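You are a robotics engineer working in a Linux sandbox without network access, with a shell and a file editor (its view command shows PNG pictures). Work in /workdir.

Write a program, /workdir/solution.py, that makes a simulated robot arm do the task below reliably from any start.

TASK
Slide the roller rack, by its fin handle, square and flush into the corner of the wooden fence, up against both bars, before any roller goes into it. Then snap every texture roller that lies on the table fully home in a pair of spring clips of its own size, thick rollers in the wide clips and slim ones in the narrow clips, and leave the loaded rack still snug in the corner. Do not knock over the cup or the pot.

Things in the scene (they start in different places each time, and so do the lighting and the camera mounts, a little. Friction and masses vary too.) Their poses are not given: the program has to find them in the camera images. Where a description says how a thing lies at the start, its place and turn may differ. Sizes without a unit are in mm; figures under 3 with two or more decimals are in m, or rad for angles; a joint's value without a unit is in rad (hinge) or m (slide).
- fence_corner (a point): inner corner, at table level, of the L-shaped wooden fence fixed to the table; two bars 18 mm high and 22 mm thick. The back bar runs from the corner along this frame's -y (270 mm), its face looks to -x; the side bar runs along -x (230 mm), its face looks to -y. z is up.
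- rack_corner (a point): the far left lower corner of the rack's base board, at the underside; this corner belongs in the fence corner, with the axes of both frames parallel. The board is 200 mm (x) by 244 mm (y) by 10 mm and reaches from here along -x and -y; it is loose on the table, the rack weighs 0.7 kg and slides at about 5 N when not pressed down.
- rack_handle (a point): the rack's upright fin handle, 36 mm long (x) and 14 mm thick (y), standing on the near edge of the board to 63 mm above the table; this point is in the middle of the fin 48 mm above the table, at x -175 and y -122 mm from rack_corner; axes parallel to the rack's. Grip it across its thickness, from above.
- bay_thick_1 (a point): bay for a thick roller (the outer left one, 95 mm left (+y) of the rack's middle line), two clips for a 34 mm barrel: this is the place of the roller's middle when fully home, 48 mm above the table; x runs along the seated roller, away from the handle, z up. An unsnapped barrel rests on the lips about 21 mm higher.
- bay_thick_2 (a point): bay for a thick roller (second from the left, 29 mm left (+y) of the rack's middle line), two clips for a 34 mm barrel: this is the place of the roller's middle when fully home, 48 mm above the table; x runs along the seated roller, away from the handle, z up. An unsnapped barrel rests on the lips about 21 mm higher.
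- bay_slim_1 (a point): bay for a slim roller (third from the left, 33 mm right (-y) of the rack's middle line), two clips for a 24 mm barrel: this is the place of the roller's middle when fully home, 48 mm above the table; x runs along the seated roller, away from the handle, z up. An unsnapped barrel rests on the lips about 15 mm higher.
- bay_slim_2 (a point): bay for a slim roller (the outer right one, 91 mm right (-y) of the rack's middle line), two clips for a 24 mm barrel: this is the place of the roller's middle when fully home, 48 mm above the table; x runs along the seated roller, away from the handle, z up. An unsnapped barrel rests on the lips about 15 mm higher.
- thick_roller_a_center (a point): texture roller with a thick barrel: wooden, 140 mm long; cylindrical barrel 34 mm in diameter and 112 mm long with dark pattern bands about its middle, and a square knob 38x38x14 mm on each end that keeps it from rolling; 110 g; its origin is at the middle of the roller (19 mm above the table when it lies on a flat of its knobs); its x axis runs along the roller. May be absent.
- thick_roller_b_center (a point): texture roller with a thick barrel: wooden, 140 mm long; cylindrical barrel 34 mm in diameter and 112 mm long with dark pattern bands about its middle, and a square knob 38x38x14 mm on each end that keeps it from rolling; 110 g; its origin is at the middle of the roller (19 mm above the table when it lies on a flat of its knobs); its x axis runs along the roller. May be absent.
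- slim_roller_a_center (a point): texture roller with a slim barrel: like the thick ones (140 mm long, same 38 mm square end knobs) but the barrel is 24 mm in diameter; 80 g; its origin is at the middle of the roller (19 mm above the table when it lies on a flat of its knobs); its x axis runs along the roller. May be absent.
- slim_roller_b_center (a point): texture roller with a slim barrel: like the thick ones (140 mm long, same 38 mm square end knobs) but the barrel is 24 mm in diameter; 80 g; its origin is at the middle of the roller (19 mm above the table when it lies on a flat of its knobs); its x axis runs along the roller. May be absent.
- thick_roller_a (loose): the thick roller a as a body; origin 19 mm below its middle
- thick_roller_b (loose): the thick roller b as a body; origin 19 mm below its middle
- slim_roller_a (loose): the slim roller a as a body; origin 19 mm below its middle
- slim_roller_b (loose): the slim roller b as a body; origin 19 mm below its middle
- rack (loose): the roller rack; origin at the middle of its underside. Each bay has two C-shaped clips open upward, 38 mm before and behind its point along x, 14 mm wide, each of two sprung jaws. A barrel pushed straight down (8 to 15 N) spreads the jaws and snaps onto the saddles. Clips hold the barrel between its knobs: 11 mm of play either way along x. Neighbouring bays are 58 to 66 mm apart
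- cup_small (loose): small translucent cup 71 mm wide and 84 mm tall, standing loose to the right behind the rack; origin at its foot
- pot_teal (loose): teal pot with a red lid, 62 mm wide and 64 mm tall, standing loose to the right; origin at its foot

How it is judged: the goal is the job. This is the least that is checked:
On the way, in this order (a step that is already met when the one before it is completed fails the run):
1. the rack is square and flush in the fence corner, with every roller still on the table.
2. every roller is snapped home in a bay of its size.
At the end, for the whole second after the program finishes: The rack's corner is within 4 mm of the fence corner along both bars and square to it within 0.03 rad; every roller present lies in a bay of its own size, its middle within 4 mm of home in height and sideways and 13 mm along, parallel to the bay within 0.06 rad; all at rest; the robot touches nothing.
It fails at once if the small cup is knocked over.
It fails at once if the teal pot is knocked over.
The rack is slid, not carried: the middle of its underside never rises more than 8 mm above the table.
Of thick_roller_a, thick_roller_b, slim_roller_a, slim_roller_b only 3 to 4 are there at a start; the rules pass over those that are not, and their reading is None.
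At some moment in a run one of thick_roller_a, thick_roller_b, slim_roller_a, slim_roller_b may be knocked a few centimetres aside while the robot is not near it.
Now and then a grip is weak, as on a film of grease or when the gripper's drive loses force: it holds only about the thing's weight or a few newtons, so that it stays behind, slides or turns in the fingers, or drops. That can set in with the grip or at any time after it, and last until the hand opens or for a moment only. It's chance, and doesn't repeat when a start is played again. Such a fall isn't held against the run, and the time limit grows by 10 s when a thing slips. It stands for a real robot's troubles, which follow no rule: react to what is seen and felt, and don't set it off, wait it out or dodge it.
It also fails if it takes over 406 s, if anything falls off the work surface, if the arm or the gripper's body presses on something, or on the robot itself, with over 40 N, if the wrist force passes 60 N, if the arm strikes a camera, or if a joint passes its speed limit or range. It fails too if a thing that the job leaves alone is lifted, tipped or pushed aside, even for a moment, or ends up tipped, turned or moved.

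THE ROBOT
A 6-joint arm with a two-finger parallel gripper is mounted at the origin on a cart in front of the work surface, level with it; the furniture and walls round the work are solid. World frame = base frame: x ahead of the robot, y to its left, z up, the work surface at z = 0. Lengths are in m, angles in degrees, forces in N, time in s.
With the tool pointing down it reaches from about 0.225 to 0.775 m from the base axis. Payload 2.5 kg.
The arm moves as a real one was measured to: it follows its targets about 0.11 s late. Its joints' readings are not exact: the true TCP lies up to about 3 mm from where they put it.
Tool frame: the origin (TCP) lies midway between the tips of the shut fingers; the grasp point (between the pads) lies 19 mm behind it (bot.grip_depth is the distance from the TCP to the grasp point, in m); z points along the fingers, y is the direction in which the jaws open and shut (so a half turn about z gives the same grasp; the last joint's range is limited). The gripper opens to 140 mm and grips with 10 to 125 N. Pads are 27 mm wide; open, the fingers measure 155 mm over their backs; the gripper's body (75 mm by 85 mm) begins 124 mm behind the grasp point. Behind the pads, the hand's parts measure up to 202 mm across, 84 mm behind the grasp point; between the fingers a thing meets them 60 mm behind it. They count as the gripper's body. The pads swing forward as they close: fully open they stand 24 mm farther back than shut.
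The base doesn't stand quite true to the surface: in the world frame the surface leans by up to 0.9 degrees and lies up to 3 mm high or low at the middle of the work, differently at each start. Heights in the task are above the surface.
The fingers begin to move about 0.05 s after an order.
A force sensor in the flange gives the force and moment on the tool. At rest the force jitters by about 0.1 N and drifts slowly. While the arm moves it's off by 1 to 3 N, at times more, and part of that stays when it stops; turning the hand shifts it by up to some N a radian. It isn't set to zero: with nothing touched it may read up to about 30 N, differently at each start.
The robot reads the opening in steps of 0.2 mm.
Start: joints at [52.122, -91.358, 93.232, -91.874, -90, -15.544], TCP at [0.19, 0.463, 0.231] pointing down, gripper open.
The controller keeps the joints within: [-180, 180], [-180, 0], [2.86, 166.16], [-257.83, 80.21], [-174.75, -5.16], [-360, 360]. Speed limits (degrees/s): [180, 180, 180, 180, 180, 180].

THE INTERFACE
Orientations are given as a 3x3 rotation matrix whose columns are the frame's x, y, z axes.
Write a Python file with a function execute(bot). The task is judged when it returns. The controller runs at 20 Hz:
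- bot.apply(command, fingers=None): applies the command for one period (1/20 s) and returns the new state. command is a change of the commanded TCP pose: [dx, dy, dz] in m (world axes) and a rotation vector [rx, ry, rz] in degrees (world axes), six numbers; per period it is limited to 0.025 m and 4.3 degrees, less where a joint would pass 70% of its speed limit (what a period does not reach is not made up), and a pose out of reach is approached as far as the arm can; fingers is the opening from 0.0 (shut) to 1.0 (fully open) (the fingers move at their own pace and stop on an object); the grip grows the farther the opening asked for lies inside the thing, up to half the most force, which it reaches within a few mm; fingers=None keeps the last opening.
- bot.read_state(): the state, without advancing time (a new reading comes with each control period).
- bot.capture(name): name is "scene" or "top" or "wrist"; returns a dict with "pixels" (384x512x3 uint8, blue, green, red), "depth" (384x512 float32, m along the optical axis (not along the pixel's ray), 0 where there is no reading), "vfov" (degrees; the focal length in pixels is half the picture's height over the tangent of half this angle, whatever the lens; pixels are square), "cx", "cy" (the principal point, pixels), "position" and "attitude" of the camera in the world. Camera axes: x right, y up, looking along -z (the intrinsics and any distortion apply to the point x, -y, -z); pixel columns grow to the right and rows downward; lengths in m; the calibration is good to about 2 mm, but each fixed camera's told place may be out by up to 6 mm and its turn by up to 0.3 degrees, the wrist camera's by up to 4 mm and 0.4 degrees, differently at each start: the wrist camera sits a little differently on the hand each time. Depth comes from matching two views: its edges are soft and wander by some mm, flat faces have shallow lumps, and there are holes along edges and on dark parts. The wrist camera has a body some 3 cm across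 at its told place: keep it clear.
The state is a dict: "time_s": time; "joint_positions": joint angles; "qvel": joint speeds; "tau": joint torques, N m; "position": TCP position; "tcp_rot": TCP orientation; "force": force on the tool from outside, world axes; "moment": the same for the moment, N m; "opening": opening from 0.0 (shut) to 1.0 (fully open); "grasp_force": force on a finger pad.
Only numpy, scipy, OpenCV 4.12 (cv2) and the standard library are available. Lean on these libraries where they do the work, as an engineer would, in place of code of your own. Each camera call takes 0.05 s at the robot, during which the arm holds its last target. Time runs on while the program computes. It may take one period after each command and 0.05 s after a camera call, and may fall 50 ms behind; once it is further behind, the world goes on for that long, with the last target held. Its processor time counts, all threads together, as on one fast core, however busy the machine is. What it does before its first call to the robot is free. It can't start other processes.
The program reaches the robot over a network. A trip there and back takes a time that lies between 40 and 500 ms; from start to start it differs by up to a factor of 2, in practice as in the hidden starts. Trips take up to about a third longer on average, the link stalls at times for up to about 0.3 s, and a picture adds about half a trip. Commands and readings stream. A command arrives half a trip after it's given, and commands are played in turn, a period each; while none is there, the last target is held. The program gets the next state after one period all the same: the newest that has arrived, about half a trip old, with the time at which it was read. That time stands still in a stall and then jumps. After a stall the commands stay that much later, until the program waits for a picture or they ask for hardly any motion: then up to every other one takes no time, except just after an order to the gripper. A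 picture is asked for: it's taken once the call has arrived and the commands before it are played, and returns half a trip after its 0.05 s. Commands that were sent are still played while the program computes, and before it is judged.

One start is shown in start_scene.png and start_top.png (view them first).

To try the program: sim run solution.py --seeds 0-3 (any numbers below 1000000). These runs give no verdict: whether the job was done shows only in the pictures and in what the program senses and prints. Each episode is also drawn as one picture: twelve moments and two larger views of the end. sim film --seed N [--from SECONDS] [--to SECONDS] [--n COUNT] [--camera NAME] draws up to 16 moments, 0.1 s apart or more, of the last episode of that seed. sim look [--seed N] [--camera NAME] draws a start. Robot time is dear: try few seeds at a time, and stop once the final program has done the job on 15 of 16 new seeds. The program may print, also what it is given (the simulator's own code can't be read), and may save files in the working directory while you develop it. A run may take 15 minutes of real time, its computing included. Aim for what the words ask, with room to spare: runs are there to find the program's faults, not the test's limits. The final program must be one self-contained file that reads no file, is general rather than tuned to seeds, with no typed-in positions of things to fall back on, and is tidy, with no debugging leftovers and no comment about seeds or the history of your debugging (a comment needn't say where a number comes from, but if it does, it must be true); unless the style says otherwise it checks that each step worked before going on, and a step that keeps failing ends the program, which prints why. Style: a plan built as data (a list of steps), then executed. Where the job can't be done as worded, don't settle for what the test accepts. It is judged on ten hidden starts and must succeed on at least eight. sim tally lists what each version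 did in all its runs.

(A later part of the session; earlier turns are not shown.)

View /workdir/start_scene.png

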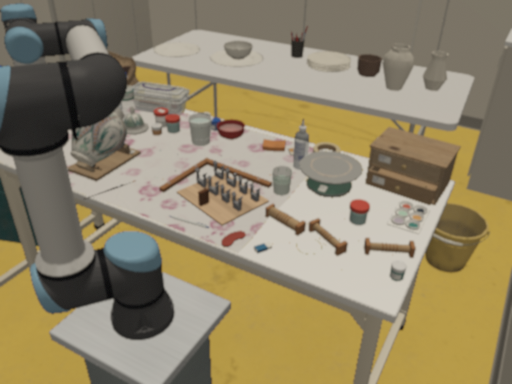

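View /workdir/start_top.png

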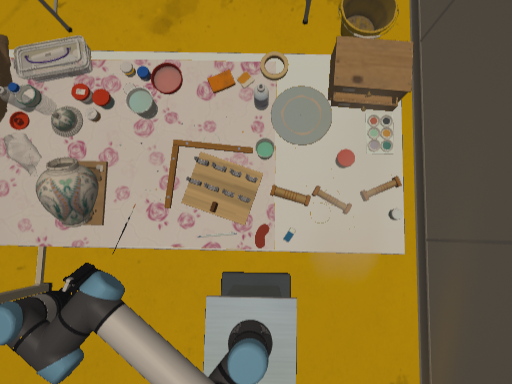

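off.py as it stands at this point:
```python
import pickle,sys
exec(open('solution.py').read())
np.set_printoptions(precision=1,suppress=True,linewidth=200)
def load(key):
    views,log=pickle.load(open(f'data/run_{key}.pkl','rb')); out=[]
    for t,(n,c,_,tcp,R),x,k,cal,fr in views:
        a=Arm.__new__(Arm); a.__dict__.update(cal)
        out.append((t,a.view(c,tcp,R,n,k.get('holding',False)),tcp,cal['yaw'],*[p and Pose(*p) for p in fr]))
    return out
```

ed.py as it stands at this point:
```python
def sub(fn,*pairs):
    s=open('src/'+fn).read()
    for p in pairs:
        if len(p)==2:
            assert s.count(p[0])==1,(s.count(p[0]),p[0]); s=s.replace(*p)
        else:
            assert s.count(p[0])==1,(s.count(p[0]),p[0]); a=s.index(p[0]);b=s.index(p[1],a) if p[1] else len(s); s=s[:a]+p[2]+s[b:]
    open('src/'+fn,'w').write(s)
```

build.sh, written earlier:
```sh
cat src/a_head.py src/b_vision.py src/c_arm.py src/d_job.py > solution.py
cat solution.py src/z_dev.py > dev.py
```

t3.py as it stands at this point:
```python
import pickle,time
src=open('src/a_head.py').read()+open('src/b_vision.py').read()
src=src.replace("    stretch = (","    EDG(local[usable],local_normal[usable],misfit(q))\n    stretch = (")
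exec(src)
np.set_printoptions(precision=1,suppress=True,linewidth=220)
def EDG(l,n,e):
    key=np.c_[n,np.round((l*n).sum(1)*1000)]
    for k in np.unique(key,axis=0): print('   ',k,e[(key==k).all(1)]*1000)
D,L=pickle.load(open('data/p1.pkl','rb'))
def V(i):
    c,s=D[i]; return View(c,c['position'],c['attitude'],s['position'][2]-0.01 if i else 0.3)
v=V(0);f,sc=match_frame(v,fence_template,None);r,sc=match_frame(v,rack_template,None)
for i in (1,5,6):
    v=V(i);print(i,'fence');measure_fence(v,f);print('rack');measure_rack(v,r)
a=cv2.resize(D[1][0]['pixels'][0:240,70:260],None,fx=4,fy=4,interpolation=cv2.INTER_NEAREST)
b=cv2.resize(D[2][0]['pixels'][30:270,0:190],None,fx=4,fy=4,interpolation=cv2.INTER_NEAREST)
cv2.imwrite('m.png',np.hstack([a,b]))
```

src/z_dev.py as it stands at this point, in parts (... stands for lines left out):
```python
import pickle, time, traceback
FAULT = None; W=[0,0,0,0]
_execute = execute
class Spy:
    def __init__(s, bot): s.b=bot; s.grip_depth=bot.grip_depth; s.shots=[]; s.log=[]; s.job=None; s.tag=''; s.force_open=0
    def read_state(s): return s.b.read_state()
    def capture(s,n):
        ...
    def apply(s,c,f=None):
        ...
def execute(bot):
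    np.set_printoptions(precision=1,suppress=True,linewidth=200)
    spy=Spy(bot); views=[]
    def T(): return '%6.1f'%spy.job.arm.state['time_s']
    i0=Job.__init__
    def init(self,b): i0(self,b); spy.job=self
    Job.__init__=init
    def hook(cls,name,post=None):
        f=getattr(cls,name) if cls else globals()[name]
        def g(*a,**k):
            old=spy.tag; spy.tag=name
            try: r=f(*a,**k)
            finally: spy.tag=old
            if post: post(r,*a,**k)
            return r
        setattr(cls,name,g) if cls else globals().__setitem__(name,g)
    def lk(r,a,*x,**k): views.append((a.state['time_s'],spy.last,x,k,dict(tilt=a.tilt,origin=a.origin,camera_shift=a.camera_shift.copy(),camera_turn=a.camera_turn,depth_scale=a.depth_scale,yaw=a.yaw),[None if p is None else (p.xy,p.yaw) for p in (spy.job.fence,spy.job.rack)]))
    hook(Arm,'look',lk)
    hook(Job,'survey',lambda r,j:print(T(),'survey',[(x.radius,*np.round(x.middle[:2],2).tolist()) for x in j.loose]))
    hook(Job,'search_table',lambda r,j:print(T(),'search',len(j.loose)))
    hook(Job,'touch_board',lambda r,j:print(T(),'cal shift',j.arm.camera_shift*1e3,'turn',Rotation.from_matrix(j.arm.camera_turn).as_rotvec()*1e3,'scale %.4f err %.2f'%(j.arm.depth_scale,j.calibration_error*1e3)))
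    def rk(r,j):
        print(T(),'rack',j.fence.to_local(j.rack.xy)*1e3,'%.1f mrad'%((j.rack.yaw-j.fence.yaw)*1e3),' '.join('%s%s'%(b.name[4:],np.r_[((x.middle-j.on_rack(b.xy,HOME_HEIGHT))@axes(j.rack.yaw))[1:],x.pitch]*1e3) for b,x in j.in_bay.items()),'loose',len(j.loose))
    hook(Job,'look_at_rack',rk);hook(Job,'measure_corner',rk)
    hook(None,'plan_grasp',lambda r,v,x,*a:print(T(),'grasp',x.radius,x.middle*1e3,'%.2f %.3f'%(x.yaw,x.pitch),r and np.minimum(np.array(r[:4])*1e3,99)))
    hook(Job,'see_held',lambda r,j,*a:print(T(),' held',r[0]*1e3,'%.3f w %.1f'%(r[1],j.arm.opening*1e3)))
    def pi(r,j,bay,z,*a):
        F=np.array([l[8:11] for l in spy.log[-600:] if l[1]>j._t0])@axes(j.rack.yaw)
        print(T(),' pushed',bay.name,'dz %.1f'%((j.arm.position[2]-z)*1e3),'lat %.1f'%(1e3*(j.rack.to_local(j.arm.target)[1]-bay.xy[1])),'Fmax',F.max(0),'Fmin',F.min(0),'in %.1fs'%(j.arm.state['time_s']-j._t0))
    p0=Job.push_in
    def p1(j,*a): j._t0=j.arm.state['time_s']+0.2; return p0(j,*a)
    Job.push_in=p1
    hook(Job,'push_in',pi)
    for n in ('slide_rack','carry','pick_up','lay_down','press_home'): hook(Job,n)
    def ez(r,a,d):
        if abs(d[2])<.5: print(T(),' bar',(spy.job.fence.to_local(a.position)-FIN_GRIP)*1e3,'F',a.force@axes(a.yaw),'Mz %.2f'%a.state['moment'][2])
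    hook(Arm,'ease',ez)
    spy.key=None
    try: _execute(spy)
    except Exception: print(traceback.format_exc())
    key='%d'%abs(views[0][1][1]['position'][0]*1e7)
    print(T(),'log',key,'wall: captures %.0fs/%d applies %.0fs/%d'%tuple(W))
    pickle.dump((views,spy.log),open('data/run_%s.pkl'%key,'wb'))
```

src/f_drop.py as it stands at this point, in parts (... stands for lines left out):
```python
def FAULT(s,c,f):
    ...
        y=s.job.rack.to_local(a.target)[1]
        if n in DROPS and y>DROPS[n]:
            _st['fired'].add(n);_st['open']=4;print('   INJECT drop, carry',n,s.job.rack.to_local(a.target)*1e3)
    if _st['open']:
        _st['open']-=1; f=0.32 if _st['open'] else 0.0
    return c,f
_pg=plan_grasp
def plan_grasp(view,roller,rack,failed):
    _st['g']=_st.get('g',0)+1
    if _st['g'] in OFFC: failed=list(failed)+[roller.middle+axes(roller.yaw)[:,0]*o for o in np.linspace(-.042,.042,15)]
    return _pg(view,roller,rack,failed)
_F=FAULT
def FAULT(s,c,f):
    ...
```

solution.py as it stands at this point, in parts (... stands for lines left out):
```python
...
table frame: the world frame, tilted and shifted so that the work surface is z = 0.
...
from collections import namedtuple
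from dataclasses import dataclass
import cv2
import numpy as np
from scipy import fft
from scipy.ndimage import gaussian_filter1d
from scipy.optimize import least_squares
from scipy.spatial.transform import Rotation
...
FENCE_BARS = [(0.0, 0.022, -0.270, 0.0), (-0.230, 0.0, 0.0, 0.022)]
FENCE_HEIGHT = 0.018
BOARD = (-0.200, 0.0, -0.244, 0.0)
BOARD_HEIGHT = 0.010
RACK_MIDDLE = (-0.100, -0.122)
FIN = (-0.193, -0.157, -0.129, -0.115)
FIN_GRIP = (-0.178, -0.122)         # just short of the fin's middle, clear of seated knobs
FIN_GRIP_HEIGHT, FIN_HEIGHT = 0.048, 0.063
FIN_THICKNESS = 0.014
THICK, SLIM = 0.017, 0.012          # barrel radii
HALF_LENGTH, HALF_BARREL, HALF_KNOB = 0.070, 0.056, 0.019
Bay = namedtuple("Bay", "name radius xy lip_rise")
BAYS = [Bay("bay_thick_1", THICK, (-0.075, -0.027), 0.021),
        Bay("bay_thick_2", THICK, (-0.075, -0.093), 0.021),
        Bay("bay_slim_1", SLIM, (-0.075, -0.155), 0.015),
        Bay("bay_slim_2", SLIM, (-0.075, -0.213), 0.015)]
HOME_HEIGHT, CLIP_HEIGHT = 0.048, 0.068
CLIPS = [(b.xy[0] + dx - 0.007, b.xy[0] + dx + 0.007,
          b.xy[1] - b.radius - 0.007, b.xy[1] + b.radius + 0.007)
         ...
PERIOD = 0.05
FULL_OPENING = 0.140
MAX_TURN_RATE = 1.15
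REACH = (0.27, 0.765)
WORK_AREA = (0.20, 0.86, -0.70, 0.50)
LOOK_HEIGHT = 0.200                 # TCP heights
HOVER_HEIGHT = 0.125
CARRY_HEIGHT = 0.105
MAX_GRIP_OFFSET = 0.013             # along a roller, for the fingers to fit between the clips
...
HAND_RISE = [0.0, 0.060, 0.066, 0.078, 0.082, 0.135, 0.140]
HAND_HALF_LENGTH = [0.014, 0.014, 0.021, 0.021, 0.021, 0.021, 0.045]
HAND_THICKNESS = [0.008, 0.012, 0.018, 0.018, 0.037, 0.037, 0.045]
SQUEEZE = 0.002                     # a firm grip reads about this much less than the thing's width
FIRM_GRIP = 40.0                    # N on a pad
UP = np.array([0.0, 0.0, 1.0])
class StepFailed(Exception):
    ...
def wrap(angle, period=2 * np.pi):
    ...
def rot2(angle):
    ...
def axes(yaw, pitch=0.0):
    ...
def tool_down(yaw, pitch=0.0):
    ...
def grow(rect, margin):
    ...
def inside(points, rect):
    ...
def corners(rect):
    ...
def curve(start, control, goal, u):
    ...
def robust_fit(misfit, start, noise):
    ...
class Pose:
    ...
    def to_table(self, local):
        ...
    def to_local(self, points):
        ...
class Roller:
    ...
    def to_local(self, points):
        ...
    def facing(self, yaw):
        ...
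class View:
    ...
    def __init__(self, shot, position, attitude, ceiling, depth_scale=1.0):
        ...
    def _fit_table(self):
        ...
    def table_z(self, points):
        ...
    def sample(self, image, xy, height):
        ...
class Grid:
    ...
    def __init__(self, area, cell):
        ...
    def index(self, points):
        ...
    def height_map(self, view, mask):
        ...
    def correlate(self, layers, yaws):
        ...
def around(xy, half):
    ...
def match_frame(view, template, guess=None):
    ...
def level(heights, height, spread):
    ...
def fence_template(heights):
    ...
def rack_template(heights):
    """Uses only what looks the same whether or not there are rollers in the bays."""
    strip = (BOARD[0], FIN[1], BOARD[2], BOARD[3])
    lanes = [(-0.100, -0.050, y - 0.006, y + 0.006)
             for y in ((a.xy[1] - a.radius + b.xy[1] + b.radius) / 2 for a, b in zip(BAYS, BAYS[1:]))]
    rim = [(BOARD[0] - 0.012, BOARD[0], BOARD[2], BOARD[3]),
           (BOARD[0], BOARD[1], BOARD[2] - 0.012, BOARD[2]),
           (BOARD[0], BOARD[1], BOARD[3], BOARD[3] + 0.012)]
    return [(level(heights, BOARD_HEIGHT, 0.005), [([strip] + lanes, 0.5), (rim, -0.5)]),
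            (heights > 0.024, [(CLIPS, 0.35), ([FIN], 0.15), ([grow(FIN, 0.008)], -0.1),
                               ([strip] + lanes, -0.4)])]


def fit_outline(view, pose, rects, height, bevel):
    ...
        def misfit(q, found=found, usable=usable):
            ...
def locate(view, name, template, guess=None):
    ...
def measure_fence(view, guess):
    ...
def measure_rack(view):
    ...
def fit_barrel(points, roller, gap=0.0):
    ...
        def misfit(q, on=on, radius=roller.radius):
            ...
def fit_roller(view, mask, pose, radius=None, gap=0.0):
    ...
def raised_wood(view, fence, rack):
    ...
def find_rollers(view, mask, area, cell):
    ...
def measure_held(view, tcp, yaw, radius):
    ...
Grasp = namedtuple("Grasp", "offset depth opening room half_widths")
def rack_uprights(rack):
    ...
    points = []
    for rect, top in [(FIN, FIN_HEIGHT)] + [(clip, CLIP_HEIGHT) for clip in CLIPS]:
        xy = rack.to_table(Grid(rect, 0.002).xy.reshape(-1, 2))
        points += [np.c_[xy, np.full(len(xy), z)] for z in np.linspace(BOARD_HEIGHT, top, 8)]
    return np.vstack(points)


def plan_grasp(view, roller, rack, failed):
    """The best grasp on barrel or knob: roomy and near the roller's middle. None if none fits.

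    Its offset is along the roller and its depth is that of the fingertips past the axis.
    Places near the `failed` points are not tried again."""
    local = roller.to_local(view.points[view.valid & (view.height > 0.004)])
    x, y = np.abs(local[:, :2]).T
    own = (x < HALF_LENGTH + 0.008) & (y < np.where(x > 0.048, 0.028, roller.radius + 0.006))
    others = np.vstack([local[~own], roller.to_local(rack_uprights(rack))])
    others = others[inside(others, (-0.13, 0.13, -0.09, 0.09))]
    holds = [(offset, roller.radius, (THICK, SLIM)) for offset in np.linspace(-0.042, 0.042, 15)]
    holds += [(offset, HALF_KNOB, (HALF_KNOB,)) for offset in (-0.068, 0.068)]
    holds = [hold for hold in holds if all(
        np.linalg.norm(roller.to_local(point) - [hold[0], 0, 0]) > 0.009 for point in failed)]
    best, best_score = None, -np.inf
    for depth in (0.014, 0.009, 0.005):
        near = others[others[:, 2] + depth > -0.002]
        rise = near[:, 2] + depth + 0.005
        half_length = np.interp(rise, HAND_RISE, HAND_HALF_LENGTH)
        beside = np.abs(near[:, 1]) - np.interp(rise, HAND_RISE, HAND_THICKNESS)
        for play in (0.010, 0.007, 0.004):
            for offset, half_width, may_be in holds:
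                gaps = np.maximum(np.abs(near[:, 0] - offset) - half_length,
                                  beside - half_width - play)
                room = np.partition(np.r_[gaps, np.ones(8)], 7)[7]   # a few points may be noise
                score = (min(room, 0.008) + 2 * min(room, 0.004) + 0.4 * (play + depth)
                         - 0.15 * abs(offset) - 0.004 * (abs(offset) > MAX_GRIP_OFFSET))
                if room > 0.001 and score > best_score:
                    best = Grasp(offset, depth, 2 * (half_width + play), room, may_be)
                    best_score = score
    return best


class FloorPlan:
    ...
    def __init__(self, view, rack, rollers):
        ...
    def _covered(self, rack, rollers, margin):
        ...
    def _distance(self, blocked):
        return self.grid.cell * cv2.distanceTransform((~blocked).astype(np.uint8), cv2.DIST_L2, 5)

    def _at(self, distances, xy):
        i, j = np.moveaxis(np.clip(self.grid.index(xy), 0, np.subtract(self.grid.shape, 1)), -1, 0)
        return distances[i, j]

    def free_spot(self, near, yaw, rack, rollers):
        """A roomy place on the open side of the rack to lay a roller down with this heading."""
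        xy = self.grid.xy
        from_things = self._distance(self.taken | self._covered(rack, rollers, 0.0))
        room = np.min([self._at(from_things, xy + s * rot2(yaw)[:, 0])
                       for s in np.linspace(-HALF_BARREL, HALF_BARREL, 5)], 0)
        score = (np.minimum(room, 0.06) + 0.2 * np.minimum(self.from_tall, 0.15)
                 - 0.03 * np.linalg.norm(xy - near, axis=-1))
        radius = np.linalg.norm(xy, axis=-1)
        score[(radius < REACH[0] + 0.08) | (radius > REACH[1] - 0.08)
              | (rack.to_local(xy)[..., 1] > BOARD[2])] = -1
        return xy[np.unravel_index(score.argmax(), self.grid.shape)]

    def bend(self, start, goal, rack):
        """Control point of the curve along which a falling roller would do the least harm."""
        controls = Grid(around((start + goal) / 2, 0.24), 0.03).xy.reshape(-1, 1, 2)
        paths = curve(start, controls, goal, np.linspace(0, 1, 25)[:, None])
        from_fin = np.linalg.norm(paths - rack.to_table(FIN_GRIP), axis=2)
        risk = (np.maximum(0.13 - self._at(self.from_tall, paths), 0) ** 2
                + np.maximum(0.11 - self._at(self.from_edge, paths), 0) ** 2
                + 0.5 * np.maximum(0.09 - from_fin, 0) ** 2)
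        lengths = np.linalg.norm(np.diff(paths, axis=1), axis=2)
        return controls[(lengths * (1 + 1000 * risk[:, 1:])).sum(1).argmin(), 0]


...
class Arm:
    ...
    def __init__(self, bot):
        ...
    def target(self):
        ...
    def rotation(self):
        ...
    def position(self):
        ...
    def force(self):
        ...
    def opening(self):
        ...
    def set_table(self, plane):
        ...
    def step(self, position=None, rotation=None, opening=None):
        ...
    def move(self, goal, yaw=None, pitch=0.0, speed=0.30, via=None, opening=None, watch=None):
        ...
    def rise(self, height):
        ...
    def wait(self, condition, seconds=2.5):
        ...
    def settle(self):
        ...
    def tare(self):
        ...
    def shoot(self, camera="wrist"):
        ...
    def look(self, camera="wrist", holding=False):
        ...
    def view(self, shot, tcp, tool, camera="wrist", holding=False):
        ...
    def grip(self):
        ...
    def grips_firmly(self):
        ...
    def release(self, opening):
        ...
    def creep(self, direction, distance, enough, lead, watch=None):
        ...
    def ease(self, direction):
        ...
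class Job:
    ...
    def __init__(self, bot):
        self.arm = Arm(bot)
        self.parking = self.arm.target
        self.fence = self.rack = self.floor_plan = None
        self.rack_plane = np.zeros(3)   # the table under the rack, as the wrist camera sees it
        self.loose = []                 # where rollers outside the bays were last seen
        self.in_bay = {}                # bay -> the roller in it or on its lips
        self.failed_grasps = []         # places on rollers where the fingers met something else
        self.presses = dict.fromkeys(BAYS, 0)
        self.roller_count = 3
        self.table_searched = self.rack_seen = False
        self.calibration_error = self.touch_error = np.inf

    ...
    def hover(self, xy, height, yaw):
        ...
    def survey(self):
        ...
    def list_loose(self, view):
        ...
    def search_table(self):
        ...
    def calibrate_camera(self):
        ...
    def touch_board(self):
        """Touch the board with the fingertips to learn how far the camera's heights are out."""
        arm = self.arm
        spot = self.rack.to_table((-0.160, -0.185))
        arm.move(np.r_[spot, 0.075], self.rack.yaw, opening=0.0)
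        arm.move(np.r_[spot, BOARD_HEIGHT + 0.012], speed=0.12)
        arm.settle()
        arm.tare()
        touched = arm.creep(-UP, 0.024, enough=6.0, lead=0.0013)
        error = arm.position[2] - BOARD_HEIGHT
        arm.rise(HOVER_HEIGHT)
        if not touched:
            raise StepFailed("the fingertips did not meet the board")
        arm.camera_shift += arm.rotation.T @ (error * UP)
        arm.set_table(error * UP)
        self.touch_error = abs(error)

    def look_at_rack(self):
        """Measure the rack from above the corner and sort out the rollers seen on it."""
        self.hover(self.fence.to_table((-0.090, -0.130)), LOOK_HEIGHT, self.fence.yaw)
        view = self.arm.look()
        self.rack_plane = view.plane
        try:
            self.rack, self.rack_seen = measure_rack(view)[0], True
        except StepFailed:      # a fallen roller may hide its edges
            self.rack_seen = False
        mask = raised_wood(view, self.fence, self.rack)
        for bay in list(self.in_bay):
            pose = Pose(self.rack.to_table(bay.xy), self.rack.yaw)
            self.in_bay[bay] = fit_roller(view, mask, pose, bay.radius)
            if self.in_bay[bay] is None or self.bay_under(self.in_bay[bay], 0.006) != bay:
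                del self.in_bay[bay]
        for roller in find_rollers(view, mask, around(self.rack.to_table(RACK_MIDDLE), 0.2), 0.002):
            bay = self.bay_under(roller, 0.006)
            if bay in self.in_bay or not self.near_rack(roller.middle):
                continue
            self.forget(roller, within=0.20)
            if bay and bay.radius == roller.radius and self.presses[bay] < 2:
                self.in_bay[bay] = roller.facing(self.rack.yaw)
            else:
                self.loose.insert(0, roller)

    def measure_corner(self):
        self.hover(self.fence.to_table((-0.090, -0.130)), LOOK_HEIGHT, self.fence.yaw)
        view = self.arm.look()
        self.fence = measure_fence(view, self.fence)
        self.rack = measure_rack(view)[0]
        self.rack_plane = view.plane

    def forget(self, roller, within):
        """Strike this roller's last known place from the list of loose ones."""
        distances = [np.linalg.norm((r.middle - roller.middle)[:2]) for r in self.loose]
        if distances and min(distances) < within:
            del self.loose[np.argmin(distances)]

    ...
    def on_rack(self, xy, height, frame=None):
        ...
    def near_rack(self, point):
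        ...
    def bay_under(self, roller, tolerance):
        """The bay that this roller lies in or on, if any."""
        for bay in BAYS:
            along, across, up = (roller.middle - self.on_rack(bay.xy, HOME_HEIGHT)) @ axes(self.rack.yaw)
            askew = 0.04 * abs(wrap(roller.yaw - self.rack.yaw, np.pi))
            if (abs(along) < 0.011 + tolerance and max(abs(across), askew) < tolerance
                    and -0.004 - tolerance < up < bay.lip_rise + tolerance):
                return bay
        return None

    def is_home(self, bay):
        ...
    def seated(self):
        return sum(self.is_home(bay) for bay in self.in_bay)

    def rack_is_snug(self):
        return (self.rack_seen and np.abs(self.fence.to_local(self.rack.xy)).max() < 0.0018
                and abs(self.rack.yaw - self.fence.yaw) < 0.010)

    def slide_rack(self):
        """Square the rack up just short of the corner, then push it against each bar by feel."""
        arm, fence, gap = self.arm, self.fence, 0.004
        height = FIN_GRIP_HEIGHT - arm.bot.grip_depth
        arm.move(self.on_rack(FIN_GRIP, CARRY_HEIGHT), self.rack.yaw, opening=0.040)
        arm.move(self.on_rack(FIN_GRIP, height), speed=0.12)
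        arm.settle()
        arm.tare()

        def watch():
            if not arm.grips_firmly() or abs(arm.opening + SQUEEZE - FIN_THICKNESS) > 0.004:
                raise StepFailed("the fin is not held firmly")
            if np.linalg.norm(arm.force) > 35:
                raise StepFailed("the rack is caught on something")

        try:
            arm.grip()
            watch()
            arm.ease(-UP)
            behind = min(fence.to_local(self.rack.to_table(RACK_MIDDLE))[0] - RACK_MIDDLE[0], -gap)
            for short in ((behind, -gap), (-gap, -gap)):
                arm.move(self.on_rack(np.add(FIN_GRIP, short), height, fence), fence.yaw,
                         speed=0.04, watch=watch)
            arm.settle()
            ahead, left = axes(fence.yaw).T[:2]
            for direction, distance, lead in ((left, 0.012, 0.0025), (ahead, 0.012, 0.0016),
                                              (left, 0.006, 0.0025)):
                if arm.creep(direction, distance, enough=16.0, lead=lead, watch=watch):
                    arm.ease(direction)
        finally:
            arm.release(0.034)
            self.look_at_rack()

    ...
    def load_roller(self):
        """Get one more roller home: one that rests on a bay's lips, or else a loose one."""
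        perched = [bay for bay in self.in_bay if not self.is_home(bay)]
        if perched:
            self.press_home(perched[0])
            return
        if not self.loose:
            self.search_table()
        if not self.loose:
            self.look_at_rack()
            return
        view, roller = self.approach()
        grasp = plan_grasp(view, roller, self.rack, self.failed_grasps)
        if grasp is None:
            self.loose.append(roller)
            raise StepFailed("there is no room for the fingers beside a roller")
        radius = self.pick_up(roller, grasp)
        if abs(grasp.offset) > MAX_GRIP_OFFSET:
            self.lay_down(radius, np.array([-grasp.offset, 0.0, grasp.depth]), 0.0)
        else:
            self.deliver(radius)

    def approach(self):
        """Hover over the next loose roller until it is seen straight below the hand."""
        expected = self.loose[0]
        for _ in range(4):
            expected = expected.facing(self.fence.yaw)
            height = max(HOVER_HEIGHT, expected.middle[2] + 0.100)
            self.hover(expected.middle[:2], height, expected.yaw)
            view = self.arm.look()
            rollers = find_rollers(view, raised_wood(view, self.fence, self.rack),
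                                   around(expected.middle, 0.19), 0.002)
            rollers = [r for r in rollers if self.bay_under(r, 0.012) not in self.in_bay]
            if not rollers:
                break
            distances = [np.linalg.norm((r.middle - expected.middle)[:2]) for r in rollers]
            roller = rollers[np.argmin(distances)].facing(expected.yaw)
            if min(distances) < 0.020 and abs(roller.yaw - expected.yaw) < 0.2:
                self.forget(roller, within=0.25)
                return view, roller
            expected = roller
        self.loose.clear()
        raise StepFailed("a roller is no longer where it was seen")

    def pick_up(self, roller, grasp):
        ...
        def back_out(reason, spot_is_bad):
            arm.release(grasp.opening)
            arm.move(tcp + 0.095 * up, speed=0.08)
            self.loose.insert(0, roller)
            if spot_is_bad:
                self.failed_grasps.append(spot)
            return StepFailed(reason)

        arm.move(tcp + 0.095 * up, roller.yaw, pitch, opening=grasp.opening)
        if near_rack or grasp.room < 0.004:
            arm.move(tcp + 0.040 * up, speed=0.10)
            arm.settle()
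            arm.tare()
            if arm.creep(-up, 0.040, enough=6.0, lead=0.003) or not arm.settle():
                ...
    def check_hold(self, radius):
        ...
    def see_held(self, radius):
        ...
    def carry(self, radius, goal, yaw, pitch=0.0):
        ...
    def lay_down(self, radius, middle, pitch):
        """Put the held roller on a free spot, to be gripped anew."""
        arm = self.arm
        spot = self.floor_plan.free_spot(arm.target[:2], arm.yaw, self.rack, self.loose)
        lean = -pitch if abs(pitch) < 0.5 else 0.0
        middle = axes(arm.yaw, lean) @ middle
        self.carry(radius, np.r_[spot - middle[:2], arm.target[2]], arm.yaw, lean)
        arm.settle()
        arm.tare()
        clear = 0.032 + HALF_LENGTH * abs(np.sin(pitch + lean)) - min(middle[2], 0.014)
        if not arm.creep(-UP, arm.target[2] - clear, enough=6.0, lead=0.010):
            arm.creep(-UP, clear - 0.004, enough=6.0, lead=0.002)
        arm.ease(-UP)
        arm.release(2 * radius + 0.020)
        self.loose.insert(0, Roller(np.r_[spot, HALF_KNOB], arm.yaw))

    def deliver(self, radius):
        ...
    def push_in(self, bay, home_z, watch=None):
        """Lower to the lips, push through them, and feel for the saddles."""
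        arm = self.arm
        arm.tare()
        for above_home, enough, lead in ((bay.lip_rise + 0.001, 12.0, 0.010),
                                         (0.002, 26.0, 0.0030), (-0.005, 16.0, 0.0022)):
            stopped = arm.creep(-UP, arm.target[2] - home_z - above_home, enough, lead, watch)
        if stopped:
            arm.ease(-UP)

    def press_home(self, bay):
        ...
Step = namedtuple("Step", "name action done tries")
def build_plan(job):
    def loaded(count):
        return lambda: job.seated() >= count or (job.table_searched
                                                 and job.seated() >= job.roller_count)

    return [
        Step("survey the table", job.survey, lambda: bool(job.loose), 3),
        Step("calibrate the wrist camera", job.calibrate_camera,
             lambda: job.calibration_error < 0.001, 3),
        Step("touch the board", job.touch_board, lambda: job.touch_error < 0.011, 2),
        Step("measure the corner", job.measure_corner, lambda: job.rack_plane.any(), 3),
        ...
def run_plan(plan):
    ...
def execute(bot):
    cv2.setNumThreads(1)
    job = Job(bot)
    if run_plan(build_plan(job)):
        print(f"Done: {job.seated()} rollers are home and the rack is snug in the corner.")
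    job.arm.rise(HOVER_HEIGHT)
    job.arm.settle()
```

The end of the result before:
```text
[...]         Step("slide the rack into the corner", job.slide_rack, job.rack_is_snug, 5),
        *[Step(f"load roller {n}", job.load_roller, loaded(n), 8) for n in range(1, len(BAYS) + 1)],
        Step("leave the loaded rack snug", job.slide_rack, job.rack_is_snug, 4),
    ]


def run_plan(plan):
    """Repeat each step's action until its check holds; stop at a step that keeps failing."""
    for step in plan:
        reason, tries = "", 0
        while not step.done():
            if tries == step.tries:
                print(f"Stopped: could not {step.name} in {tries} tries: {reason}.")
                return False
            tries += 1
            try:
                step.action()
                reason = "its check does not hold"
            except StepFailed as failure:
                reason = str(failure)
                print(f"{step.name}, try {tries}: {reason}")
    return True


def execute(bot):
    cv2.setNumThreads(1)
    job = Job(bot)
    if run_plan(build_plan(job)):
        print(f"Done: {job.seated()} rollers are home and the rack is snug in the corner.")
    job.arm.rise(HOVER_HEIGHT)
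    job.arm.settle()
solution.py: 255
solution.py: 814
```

```bash
cd /workdir; sim film --seed 15 --from 119 --to 130 --n 12 --camera scene;sim film --seed 15 --from 119 --to 130 --n 12 --camera wrist; python3 - <<'E'
from off import *
V=load(3821626)
ims=[]
for t,v,tcp,yaw,f,r in V:
    if any(abs(t-x)<.4 for x in (37.4,105.4)):
        z=cv2.applyColorMap((np.clip(v.height/.1,0,1)*255).astype(np.uint8),cv2.COLORMAP_TURBO);z[~v.valid]=0
        ims.append(np.hstack([v.pixels,z]))
cv2.imwrite('m.png',np.vstack(ims))
E
ls -t pics | head -2
```

View /workdir/pics/part_3_15.png

View /workdir/pics/part_4_15.png

View /workdir/m.png

```text
picture: /workdir/pics/part_3_15.png
picture: /workdir/pics/part_4_15.png
part_4_15.png
part_3_15.png
```

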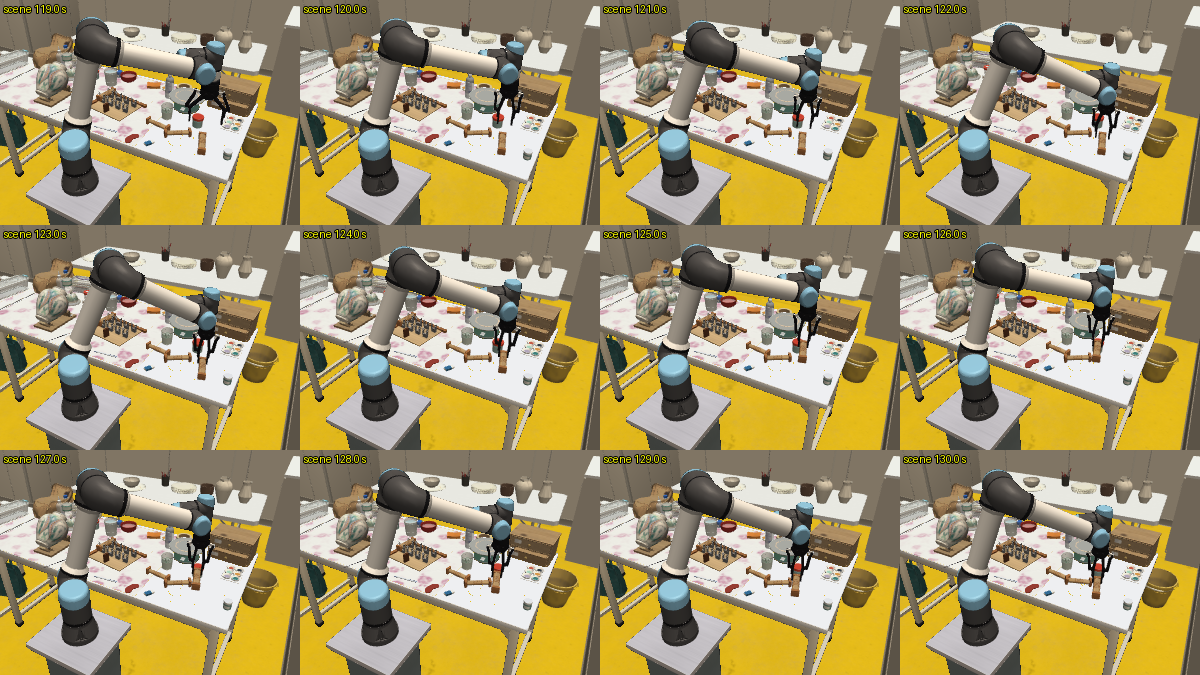

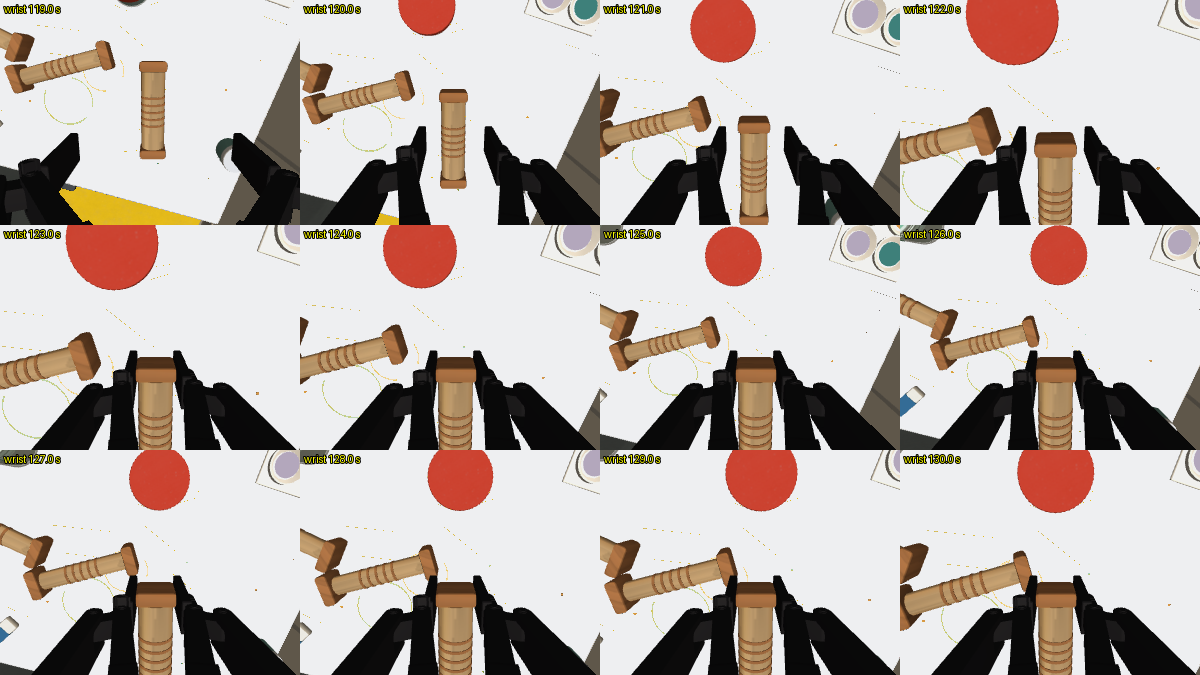

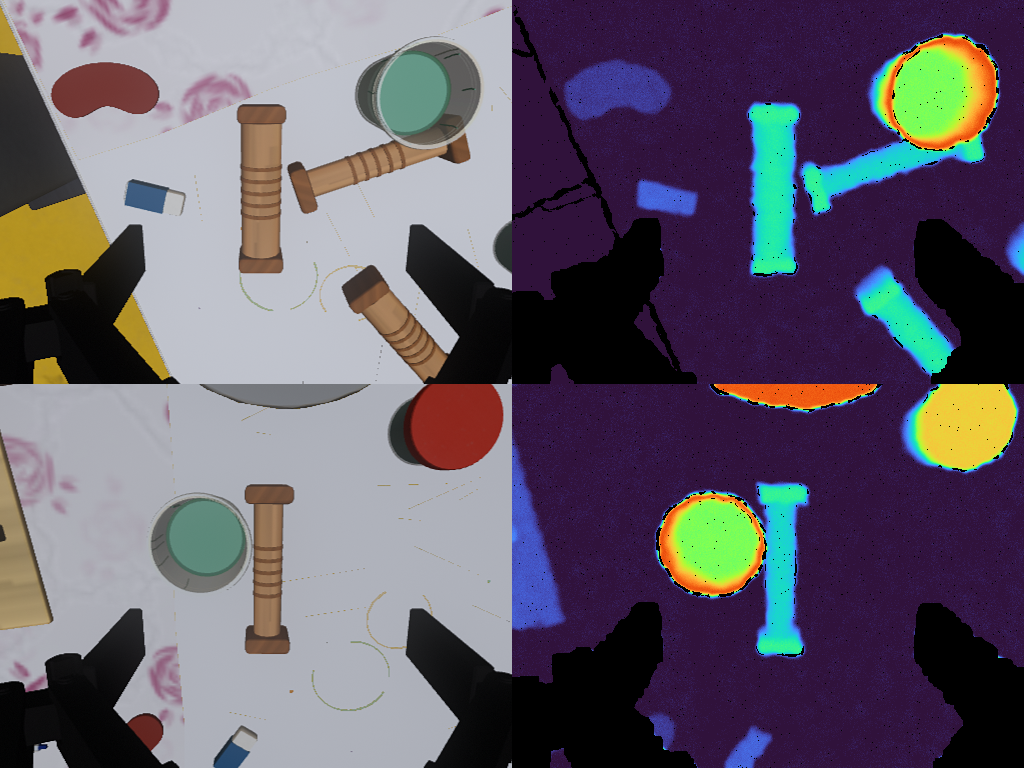

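```bash
cd /workdir; python3 - <<'E'
import pickle,glob,numpy as np
for fn in sorted(glob.glob('data/run_*')):
    v,log=pickle.load(open(fn,'rb'));d={}
    for l in log:
        F=np.linalg.norm(l[8:11]);k=l[0]
        if F>d.get(k,(0,))[0]: d[k]=(round(F),round(l[1]),round(float(np.hypot(l[2],l[3])),2),round(1e3*(l[7]-l[4]),1))
    print(fn,{k:x for k,x in d.items() if x[0]>17})
E
python3 - <<'E'
from ed import sub
sub('c_arm.py',("    def ease(",'''    def lead_for(self, force):
        """How far the target may run into something hard, up or down, to give about this force."""
        return force * (self.target[:2] @ self.target[:2]) / STIFFNESS_AT_1M

    def ease('''))
sub('a_head.py',("UP = np","STIFFNESS_AT_1M = 5600.0            # N/m, upright; the arm softens with the square of its reach\nUP = np"))
sub('b_vision.py',
("def free_spot(self, near, yaw, rack, rollers):","def free_spot(self, near, yaw, rack, rollers, obstacles):"),
("        from_things = self._distance(self.taken | self._covered(rack, rollers, 0.0))\n",
'''        taken = self.taken | self._covered(rack, rollers, 0.0)
        taken[self._cells(obstacles)] = True
        from_things = self._distance(taken)
'''),
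("    def _at(","    def free_spot",'''    def _cells(self, xy):
        ij = np.clip(self.grid.index(xy), 0, np.subtract(self.grid.shape, 1))
        return ij[..., 0], ij[..., 1]

'''),
("self._at(from_things, xy + s * rot2(yaw)[:, 0])","from_things[self._cells(xy + s * rot2(yaw)[:, 0])]"),
("np.linspace(-HALF_BARREL, HALF_BARREL, 5)","np.linspace(-HALF_LENGTH, HALF_LENGTH, 5)"),
("self._at(self.from_tall, paths)","self.from_tall[self._cells(paths)]"),("self._at(self.from_edge, paths)","self.from_edge[self._cells(paths)]"),
("def plan_grasp(view, roller, rack, failed):","    others = others[inside",'''def things_around(view, roller):
    """Points of everything in the view that stands on the table, except this roller."""
    points = view.points[view.valid & (view.height > 0.004)]
    x, y = np.abs(roller.to_local(points)[:, :2]).T
    own = (x < HALF_LENGTH + 0.008) & (y < np.where(x > 0.048, 0.028, roller.radius + 0.006))
    return points[~own]


def plan_grasp(roller, obstacles, rack, failed):
    """The best grasp on barrel or knob: roomy and near the roller's middle. None if none fits.

    Its offset is along the roller and its depth is that of the fingertips past the axis.
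    Places near the `failed` points are not tried again."""
    others = roller.to_local(np.vstack([obstacles, rack_uprights(rack)]))
'''),
("    lanes = [(-0.100","    rim = [",'''    between = [(a.xy[1] - a.radius + b.xy[1] + b.radius) / 2 for a, b in zip(BAYS, BAYS[1:])]
    lanes = [(-0.100, -0.050, y - 0.006, y + 0.006) for y in between]
'''))
sub('d_job.py',
("enough=6.0, lead=0.0013)","enough=6.0, lead=arm.lead_for(26))"),
("        self.failed_grasps = [] ","        self.obstacles = None           # points of the things around the roller last looked at\n        self.failed_grasps = [] "),
("        view, roller = self.approach()\n        grasp = plan_grasp(view, roller, self.rack,","        roller = self.approach()\n        grasp = plan_grasp(roller, self.obstacles, self.rack,"),
("                return view, roller\n","                self.obstacles = things_around(view, roller)\n                return roller\n"),
("arm.creep(-up, 0.040, enough=6.0, lead=0.003) or","arm.creep(-up, 0.040, enough=6.0, lead=arm.lead_for(36)) or"),
("        spot = self.floor_plan.free_spot(arm.target[:2], arm.yaw, self.rack, self.loose)\n",
 "        spot = self.floor_plan.free_spot(arm.target[:2], arm.yaw, self.rack, self.loose,\n                                         self.obstacles[self.obstacles[:, 2] > 0.012])\n"),
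("        arm.settle()\n        arm.tare()\n        clear =","        arm.release(2 * radius + 0.020)",'''        # Above `clear`, neither the roller nor the fingers can meet a roller lying on the table.
        sag = HALF_LENGTH * abs(np.sin(pitch + lean))
        clear = 2 * HALF_KNOB + 0.004 + max(HALF_KNOB + sag - middle[2], 0.0)
        arm.move(np.r_[arm.target[:2], min(clear, arm.target[2])], speed=0.10)
        arm.settle()
        arm.tare()
        lowest = max(HALF_KNOB + 0.003 - middle[2], 0.006)
        if arm.creep(-UP, arm.target[2] - lowest, enough=5.0, lead=arm.lead_for(36)):
            arm.ease(-UP)
'''),
("        for above_home, enough, lead in ((bay","        if stopped:",'''        for above_home, enough, lead in ((bay.lip_rise + 0.001, 12.0, 0.010),
                                         (0.002, 26.0, arm.lead_for(40)),
                                         (-0.005, 16.0, arm.lead_for(30))):
            stopped = arm.creep(-UP, arm.target[2] - home_z - above_home, enough, lead, watch)
'''),
("        def watch():\n            if not arm.grips","            arm.ease(-UP)\n            behind",'''        def check_grip():
            if not arm.grips_firmly() or abs(arm.opening + SQUEEZE - FIN_THICKNESS) > 0.004:
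                raise StepFailed("the fin is not held firmly")

        def check_slide():
            check_grip()
            if np.linalg.norm(arm.force) > 28:
                raise StepFailed("the rack is caught on something")

        try:
            arm.grip()
            check_grip()
'''),
("speed=0.04, watch=watch)","speed=0.04, watch=check_slide)"),("lead=lead, watch=watch)","lead=lead, watch=check_grip)"),
("(ahead, 0.012, 0.0016)","(ahead, 0.012, 0.0014)"),
("            along, across, up = (roller.middle - self.on_rack(bay.xy, HOME_HEIGHT)) @ axes(self.rack.yaw)\n",
 "            home = self.on_rack(bay.xy, HOME_HEIGHT)\n            along, across, up = (roller.middle - home) @ axes(self.rack.yaw)\n"),
("        self.hover(self.fence.to_table((-0.090, -0.130)), LOOK_HEIGHT, self.fence.yaw)\n        view = self.arm.look()\n        self.rack_plane = view.plane\n        try:","        view = self.view_corner()\n        try:"),
("    def look_at_rack(self):",'''    def view_corner(self):
        self.hover(self.fence.to_table(CORNER_VIEWPOINT), LOOK_HEIGHT, self.fence.yaw)
        view = self.arm.look()
        self.rack_plane = view.plane
        return view

    def measure_corner(self):
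        view = self.view_corner()
        self.fence = measure_fence(view, self.fence)
        self.rack, self.rack_seen = measure_rack(view)[0], True

    def look_at_rack(self):'''),
("    def measure_corner(self):\n        self.hover(","    def forget(",""),
("lambda: job.rack_plane.any(), 3)","lambda: job.rack_seen, 3)"),
("    def slide_rack(self):",'''    def report(self):
        along, across = 1000 * self.fence.to_local(self.rack.xy)
        heights = ", ".join(
            f"{bay.name} {1000 * (r.middle - self.on_rack(bay.xy, HOME_HEIGHT))[2]:+.1f}"
            for bay, r in self.in_bay.items())
        return (f"rack corner at ({along:+.1f}, {across:+.1f}) mm and "
                f"{self.rack.yaw - self.fence.yaw:+.3f} rad from the fence's; "
                f"rollers above home, in mm: {heights}")

    def slide_rack(self):'''),
('''print(f"Done: {job.seated()} rollers are home and the rack is snug in the corner.")''','''print(f"Done, with {job.seated()} rollers home: {job.report()}.")'''),
("self.rack.to_table((-0.160, -0.185))","self.rack.to_table(BARE_BOARD)"))
sub('a_head.py',("FIN = (","BARE_BOARD = (-0.160, -0.185)\nCORNER_VIEWPOINT = (-0.090, -0.130)\nFIN = ("))
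sub('z_dev.py',("lambda r,v,x,*a:print","lambda r,x,*a:print"))
sub('f_drop.py',("def plan_grasp(view,roller,rack,failed)","def plan_grasp(roller,view,rack,failed)"),("_pg(view,roller","_pg(roller,view"))
E
sh build.sh; awk 'length>100{print FILENAME": "FNR}' solution.py; (cat dev.py src/f_drop.py; echo "DROPS={1:-0.16};OFFC=[4,5];FINSLIP=0") > drop.py; time sim run drop.py --seeds 15,22
```

```text
data/run_3641103.pkl {'': (26, 183, 0.63, np.float64(-0.2)), 'touch_board': (27, 18, 0.46, np.float64(-34.4)), 'slide_rack': (32, 41, 0.55, np.float64(0.2)), 'ease': (29, 40, 0.55, np.float64(0.2)), 'look_at_rack': (23, 134, 0.66, np.float64(-18.3)), 'lay_down': (28, 91, 0.55, np.float64(-0.3)), 'push_in': (19, 158, 0.69, np.float64(2.0))}
data/run_3717234.pkl {'': (25, 232, 0.65, np.float64(-0.1)), 'touch_board': (27, 18, 0.5, np.float64(-33.1)), 'slide_rack': (31, 42, 0.56, np.float64(0.2)), 'ease': (28, 41, 0.56, np.float64(0.2)), 'pick_up': (19, 122, 0.62, np.float64(-58.5)), 'lay_down': (25, 114, 0.61, np.float64(-0.3)), 'push_in': (19, 231, 0.65, np.float64(2.0))}
data/run_3769886.pkl {'': (28, 134, 0.61, np.float64(-0.2)), 'touch_board': (35, 20, 0.49, np.float64(-34.9)), 'slide_rack': (34, 38, 0.55, np.float64(0.3)), 'ease': (28, 38, 0.56, np.float64(0.3)), 'pick_up': (19, 52, 0.51, np.float64(0.0)), 'push_in': (18, 99, 0.63, np.float64(2.1))}
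data/run_3786650.pkl {'': (29, 185, 0.6, np.float64(-0.2)), 'touch_board': (36, 20, 0.46, np.float64(-67.4)), 'slide_rack': (32, 202, 0.54, np.float64(0.2)), 'ease': (29, 42, 0.54, np.float64(0.3)), 'look_at_rack': (27, 155, 0.62, np.float64(-41.3)), 'push_in': (21, 76, 0.68, np.float64(2.0))}
data/run_3821626.pkl {'': (25, 140, 0.63, np.float64(-0.1)), 'touch_board': (25, 17, 0.51, np.float64(-34.3)), 'slide_rack': (36, 32, 0.53, np.float64(0.3)), 'ease': (27, 31, 0.53, np.float64(0.3)), 'push_in': (18, 140, 0.63, np.float64(2.0))}
data/run_3940730.pkl {'': (26, 130, 0.61, np.float64(-0.1)), 'touch_board': (25, 18, 0.48, np.float64(-25.0)), 'slide_rack': (34, 33, 0.53, np.float64(0.3)), 'ease': (25, 33, 0.53, np.float64(0.3)), 'look_at_rack': (24, 70, 0.62, np.float64(-10.2)), 'push_in': (20, 130, 0.61, np.float64(2.1))}
data/run_4099283.pkl {'': (27, 207, 0.62, np.float64(-0.1)), 'touch_board': (34, 18, 0.48, np.float64(-43.0)), 'slide_rack': (34, 35, 0.53, np.float64(0.3)), 'ease': (28, 35, 0.53, np.float64(0.3)), 'look_at_rack': (25, 134, 0.63, np.float64(-0.2)), 'push_in': (19, 207, 0.62, np.float64(2.1))}
data/run_4129828.pkl {'touch_board': (22, 19, 0.51, np.float64(-34.7)), 'slide_rack': (29, 45, 0.56, np.float64(0.3)), 'ease': (26, 45, 0.56, np.float64(0.3))}
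seed 15: ran (228.42 s, 2.33 s of it while the program computed)
  peaks (forces smoothed over 0.04 s; joint_speed as a share of its limit): {'wrist_N': 31.18, 'joint_speed': 0.54}
  printed:
       0.8 survey [(0.017, 0.42, -0.35), (0.017, 0.6, -0.38), (0.012, 0.51, -0.1), (0.012, 0.44, -0.2)]
      18.9 cal shift [0.3 2.7 0.5] turn [-3.6  6.8  0. ] scale 1.0013 err 0.01
      20.9 rack [-37.2 -90. ] -78.0 mrad  loose 4
      31.4  bar [-3.4  2.3] F [ -2.3 -17.5  10.8] Mz -0.22
      33.6  bar [0.1 1.9] F [-16.3  -6.3  19.1] Mz -0.08
      34.3  bar [-0.1  2.3] F [-12.3 -18.1  18.7] Mz -0.03
      37.5 rack [-0.4  0.8] -0.4 mrad  loose 4
      41.0 grasp 0.017 [ 425.1 -353.1   18.1] -1.21 -0.000 [ 0.  14.  54.  54.4]
      46.6  held [ 1.2 -0.1 13.9] 0.001 w 30.7
       INJECT drop, carry 1 [-106.1 -154.1]
      52.2 rack [-0.   0.7] -0.8 mrad  loose 4
    load roller 1, try 1: the roller slipped out of the fingers
      54.0 grasp 0.017 [561.  178.1  71. ] -0.16 0.069 [30.  14.  54.   7.8]
      87.5 grasp 0.017 [ 444.  -329.7   18.3] -0.12 -0.000 [ 0.  14.  54.  40.2]
      93.3  held [ 1.9 -0.1 13.8] -0.002 w 30.5
      97.3  held [ 1.6 -0.5 13.6] -0.002 w 30.5
     104.9  pushed bay_thick_1 dz -0.2 lat -0.0 Fmax [ 1.6  2.6 19.3] Fmin [-3.9 -1.2 -0.6] in 7.0s
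     108.1 rack [-0.2  0.7] -0.8 mrad thick_1[-0.6 -0.5  1.6] loose 3
     111.6 grasp 0.017 [ 598.2 -382.6   18.1] 0.35 -0.002 [68.  14.  52.   7.6]
     135.5 grasp 0.017 [450.1   4.9  21.9] 0.35 -0.041 [68.  14.  58.  20.1]
     156.5 grasp 0.017 [494.5  16.3  18.6] 0.34 -0.002 [ 0.  14.  54.  18.2]
     162.2  held [ 0.7 -0.1 13.9] -0.001 w 32.5
     164.5  held [ 0.6 -0.3 13.8] -0.003 w 32.5
     173.2  pushed bay_thick_2 dz -3.2 lat -0.0 Fmax [0.9 1.7 7.1] Fmin [-1.  -0.6 -0.6] in 8.2s
     176.3 rack [-0.1  0.7] -0.7 mrad thick_1[-0.3 -0.7  3. ] thick_2[-0.2 -0.6  3.1] loose 2
     182.9 grasp 0.012 [ 520.3 -103.8   18.3] -1.73 0.003 [ 0.  14.  44.  17.1]
     188.6  held [ 0.  -0.2 14. ] -0.001 w 20.4
     191.4  held [ 0.  -0.2 13.7] 0.002 w 20.4
     198.8  pushed bay_slim_1 dz -0.6 lat -0.0 Fmax [ 1.   1.5 20.1] Fmin [-5.3 -1.  -1.1] in 7.0s
     202.2 rack [-0.2  0.7] -0.4 mrad thick_1[-0.2 -0.6  1.2] thick_2[-0.4 -0.6  1.3] slim_1[-0.7 -0.6 -2.6] loose 1
     207.2 grasp 0.012 [ 500.8 -227.5   18.2] -1.02 -0.004 [ 0. 14. 44. 65.]
     212.8  held [ 0.5  0.  13.9] -0.002 w 20.4
     215.6  held [ 0.5 -0.1 10.3] -0.008 w 19.9
     223.5  pushed bay_slim_2 dz -0.5 lat -0.0 Fmax [ 1.2  0.7 18.1] Fmin [-5.4 -1.2 -1.3] in 7.3s
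     226.6 rack [-0.3  0.7] -0.6 mrad thick_1[-0.3 -0.5  8.1] thick_2[-0.3 -0.6 -0.9] slim_1[-0.7 -0.5 -4.9] slim_2[-0.9 -0.7 -0.9] loose 0
    Done, with 4 rollers home: rack corner at (-0.3, +0.7) mm and -0.001 rad from the fence's; rollers above home, in mm: bay_thick_1 -0.5, bay_thick_2 -0.6, bay_slim_1 -0.5, bay_slim_2 -0.7.
     226.6 log 3727791 wall: captures 63s/29 applies 712s/4184
seed 22: ran (234.16 s, 2.87 s of it while the program computed)
  peaks (forces smoothed over 0.04 s; joint_speed as a share of its limit): {'wrist_N': 32.47, 'joint_speed': 0.53}
  printed:
       0.8 survey [(0.017, 0.56, -0.15), (0.017, 0.45, -0.33), (0.012, 0.5, -0.26), (0.012, 0.54, -0.43)]
      17.7 cal shift [ 3.3 -0.7 -2.3] turn [ 0.4 -2.   0. ] scale 1.0023 err 0.02
      19.9 rack [-71.5 -25.1] 171.1 mrad  loose 4
      30.2  bar [-3.7  2.1] F [ -3.2 -17.4   7.4] Mz -0.20
      32.3  bar [-0.4  1.6] F [-19.1  -6.1  20. ] Mz -0.34
      33.1  bar [-0.6  2. ] F [ -9.5 -17.6  13.5] Mz -0.23
      36.3 rack [-0.7  0.3] 0.7 mrad  loose 4
      39.1 grasp 0.017 [ 563.9 -142.5   18.1] 0.03 -0.001 [ 0. 14. 54. 65.]
      44.9  held [ 2.1 -0.1 13.7] -0.003 w 30.7
       INJECT drop, carry 1 [-120.2 -150.1]
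      50.6 rack [-0.7  0.3] 0.8 mrad  loose 4
    load roller 1, try 1: the roller slipped out of the fingers
      52.5 grasp 0.017 [501.7 168.9  47.9] 0.12 0.495 [30.   5.  42.   2.3]
      90.5 grasp 0.017 [507.  -70.5  18.3] 0.11 0.000 [ 0.  14.  54.  64.6]
      96.2  held [ 2.6 -0.1 13.7] -0.003 w 30.7
      99.2  held [ 2.5 -0.3 13.6] -0.002 w 30.7
     107.6  pushed bay_thick_1 dz -0.3 lat -0.0 Fmax [ 0.9  2.2 20.6] Fmin [-5.1 -0.7 -0.7] in 7.7s
     110.8 rack [-0.7  0.3] 0.5 mrad thick_1[-0.5 -0.7  5.2] loose 3
     114.4 grasp 0.017 [ 446.2 -336.4   18. ] 0.28 0.002 [68.  14.  52.   7.8]
     135.5 grasp 0.017 [ 510.  -130.2   18.2] 0.28 0.002 [68. 14. 58. 99.]
     156.1 grasp 0.017 [501.9 -59.5  18.3] 0.28 0.003 [ 0.  14.  54.  65.1]
     161.8  held [ 0.7 -0.1 13.8] -0.002 w 30.7
     164.5  held [ 1.1 -0.3 13.6] -0.003 w 30.7
     173.2  pushed bay_thick_2 dz -0.5 lat -0.0 Fmax [ 1.5  1.6 17.7] Fmin [-3.6 -0.4 -2. ] in 8.2s
     176.4 rack [-0.6  0.2] 0.1 mrad thick_1[-0.3 -0.6  4.1] thick_2[-0.4 -0.8  1. ] loose 2
     179.5 grasp 0.012 [ 502.7 -253.7   18. ] -0.31 -0.002 [ 0.  14.  44.  64.6]
    load roller 3, try 1: the roller slipped out of the fingers
     187.1 grasp 0.012 [ 502.4 -254.4   18.2] -0.32 0.003 [ 0.  14.  44.  64.6]
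     192.9  held [ 1.3 -0.2 13.7] -0.003 w 20.4
     196.1  held [ 1.6 -0.5 13.6] -0.002 w 20.4
     204.2  pushed bay_slim_1 dz -0.7 lat -0.0 Fmax [ 2.1  0.6 19.8] Fmin [-2.4 -0.8 -1.3] in 7.5s
     207.2 rack [-0.8  0.4] 0.6 mrad thick_1[-0.2 -0.7  2.1] thick_2[-0.5 -0.5  6.1] slim_1[-0.8 -0.7  2.1] loose 1
     211.2 grasp 0.012 [ 540.3 -429.7   17.6] 0.09 -0.001 [ 0.  14.  44.  24.1]
     216.9  held [ 2.2 -0.5 14.2] -0.004 w 20.4
     220.8  held [ 1.9 -0.6 14.2] -0.003 w 20.4
     229.0  pushed bay_slim_2 dz -0.6 lat 0.0 Fmax [ 1.5  1.5 18.3] Fmin [-3.9 -0.7 -1.5] in 7.6s
     232.2 rack [-0.6  0.4] 0.9 mrad thick_1[-0.4 -0.7  2.5] thick_2[-0.4 -0.7  8. ] slim_1[-0.7 -0.7  2.7] slim_2[-0.2 -0.8 -1.2] loose 0
    Done, with 4 rollers home: rack corner at (-0.6, +0.4) mm and +0.001 rad from the fence's; rollers above home, in mm: bay_thick_1 -0.7, bay_thick_2 -0.7, bay_slim_1 -0.7, bay_slim_2 -0.8.
     232.2 log 4073298 wall: captures 65s/30 applies 717s/4258
seed 15 drawn, picture: /workdir/pics/film_39_15.png
seed 22 drawn, picture: /workdir/pics/film_39_22.png
2 run

real	13m29.932s
user	0m0.059s
sys	0m0.017s
```

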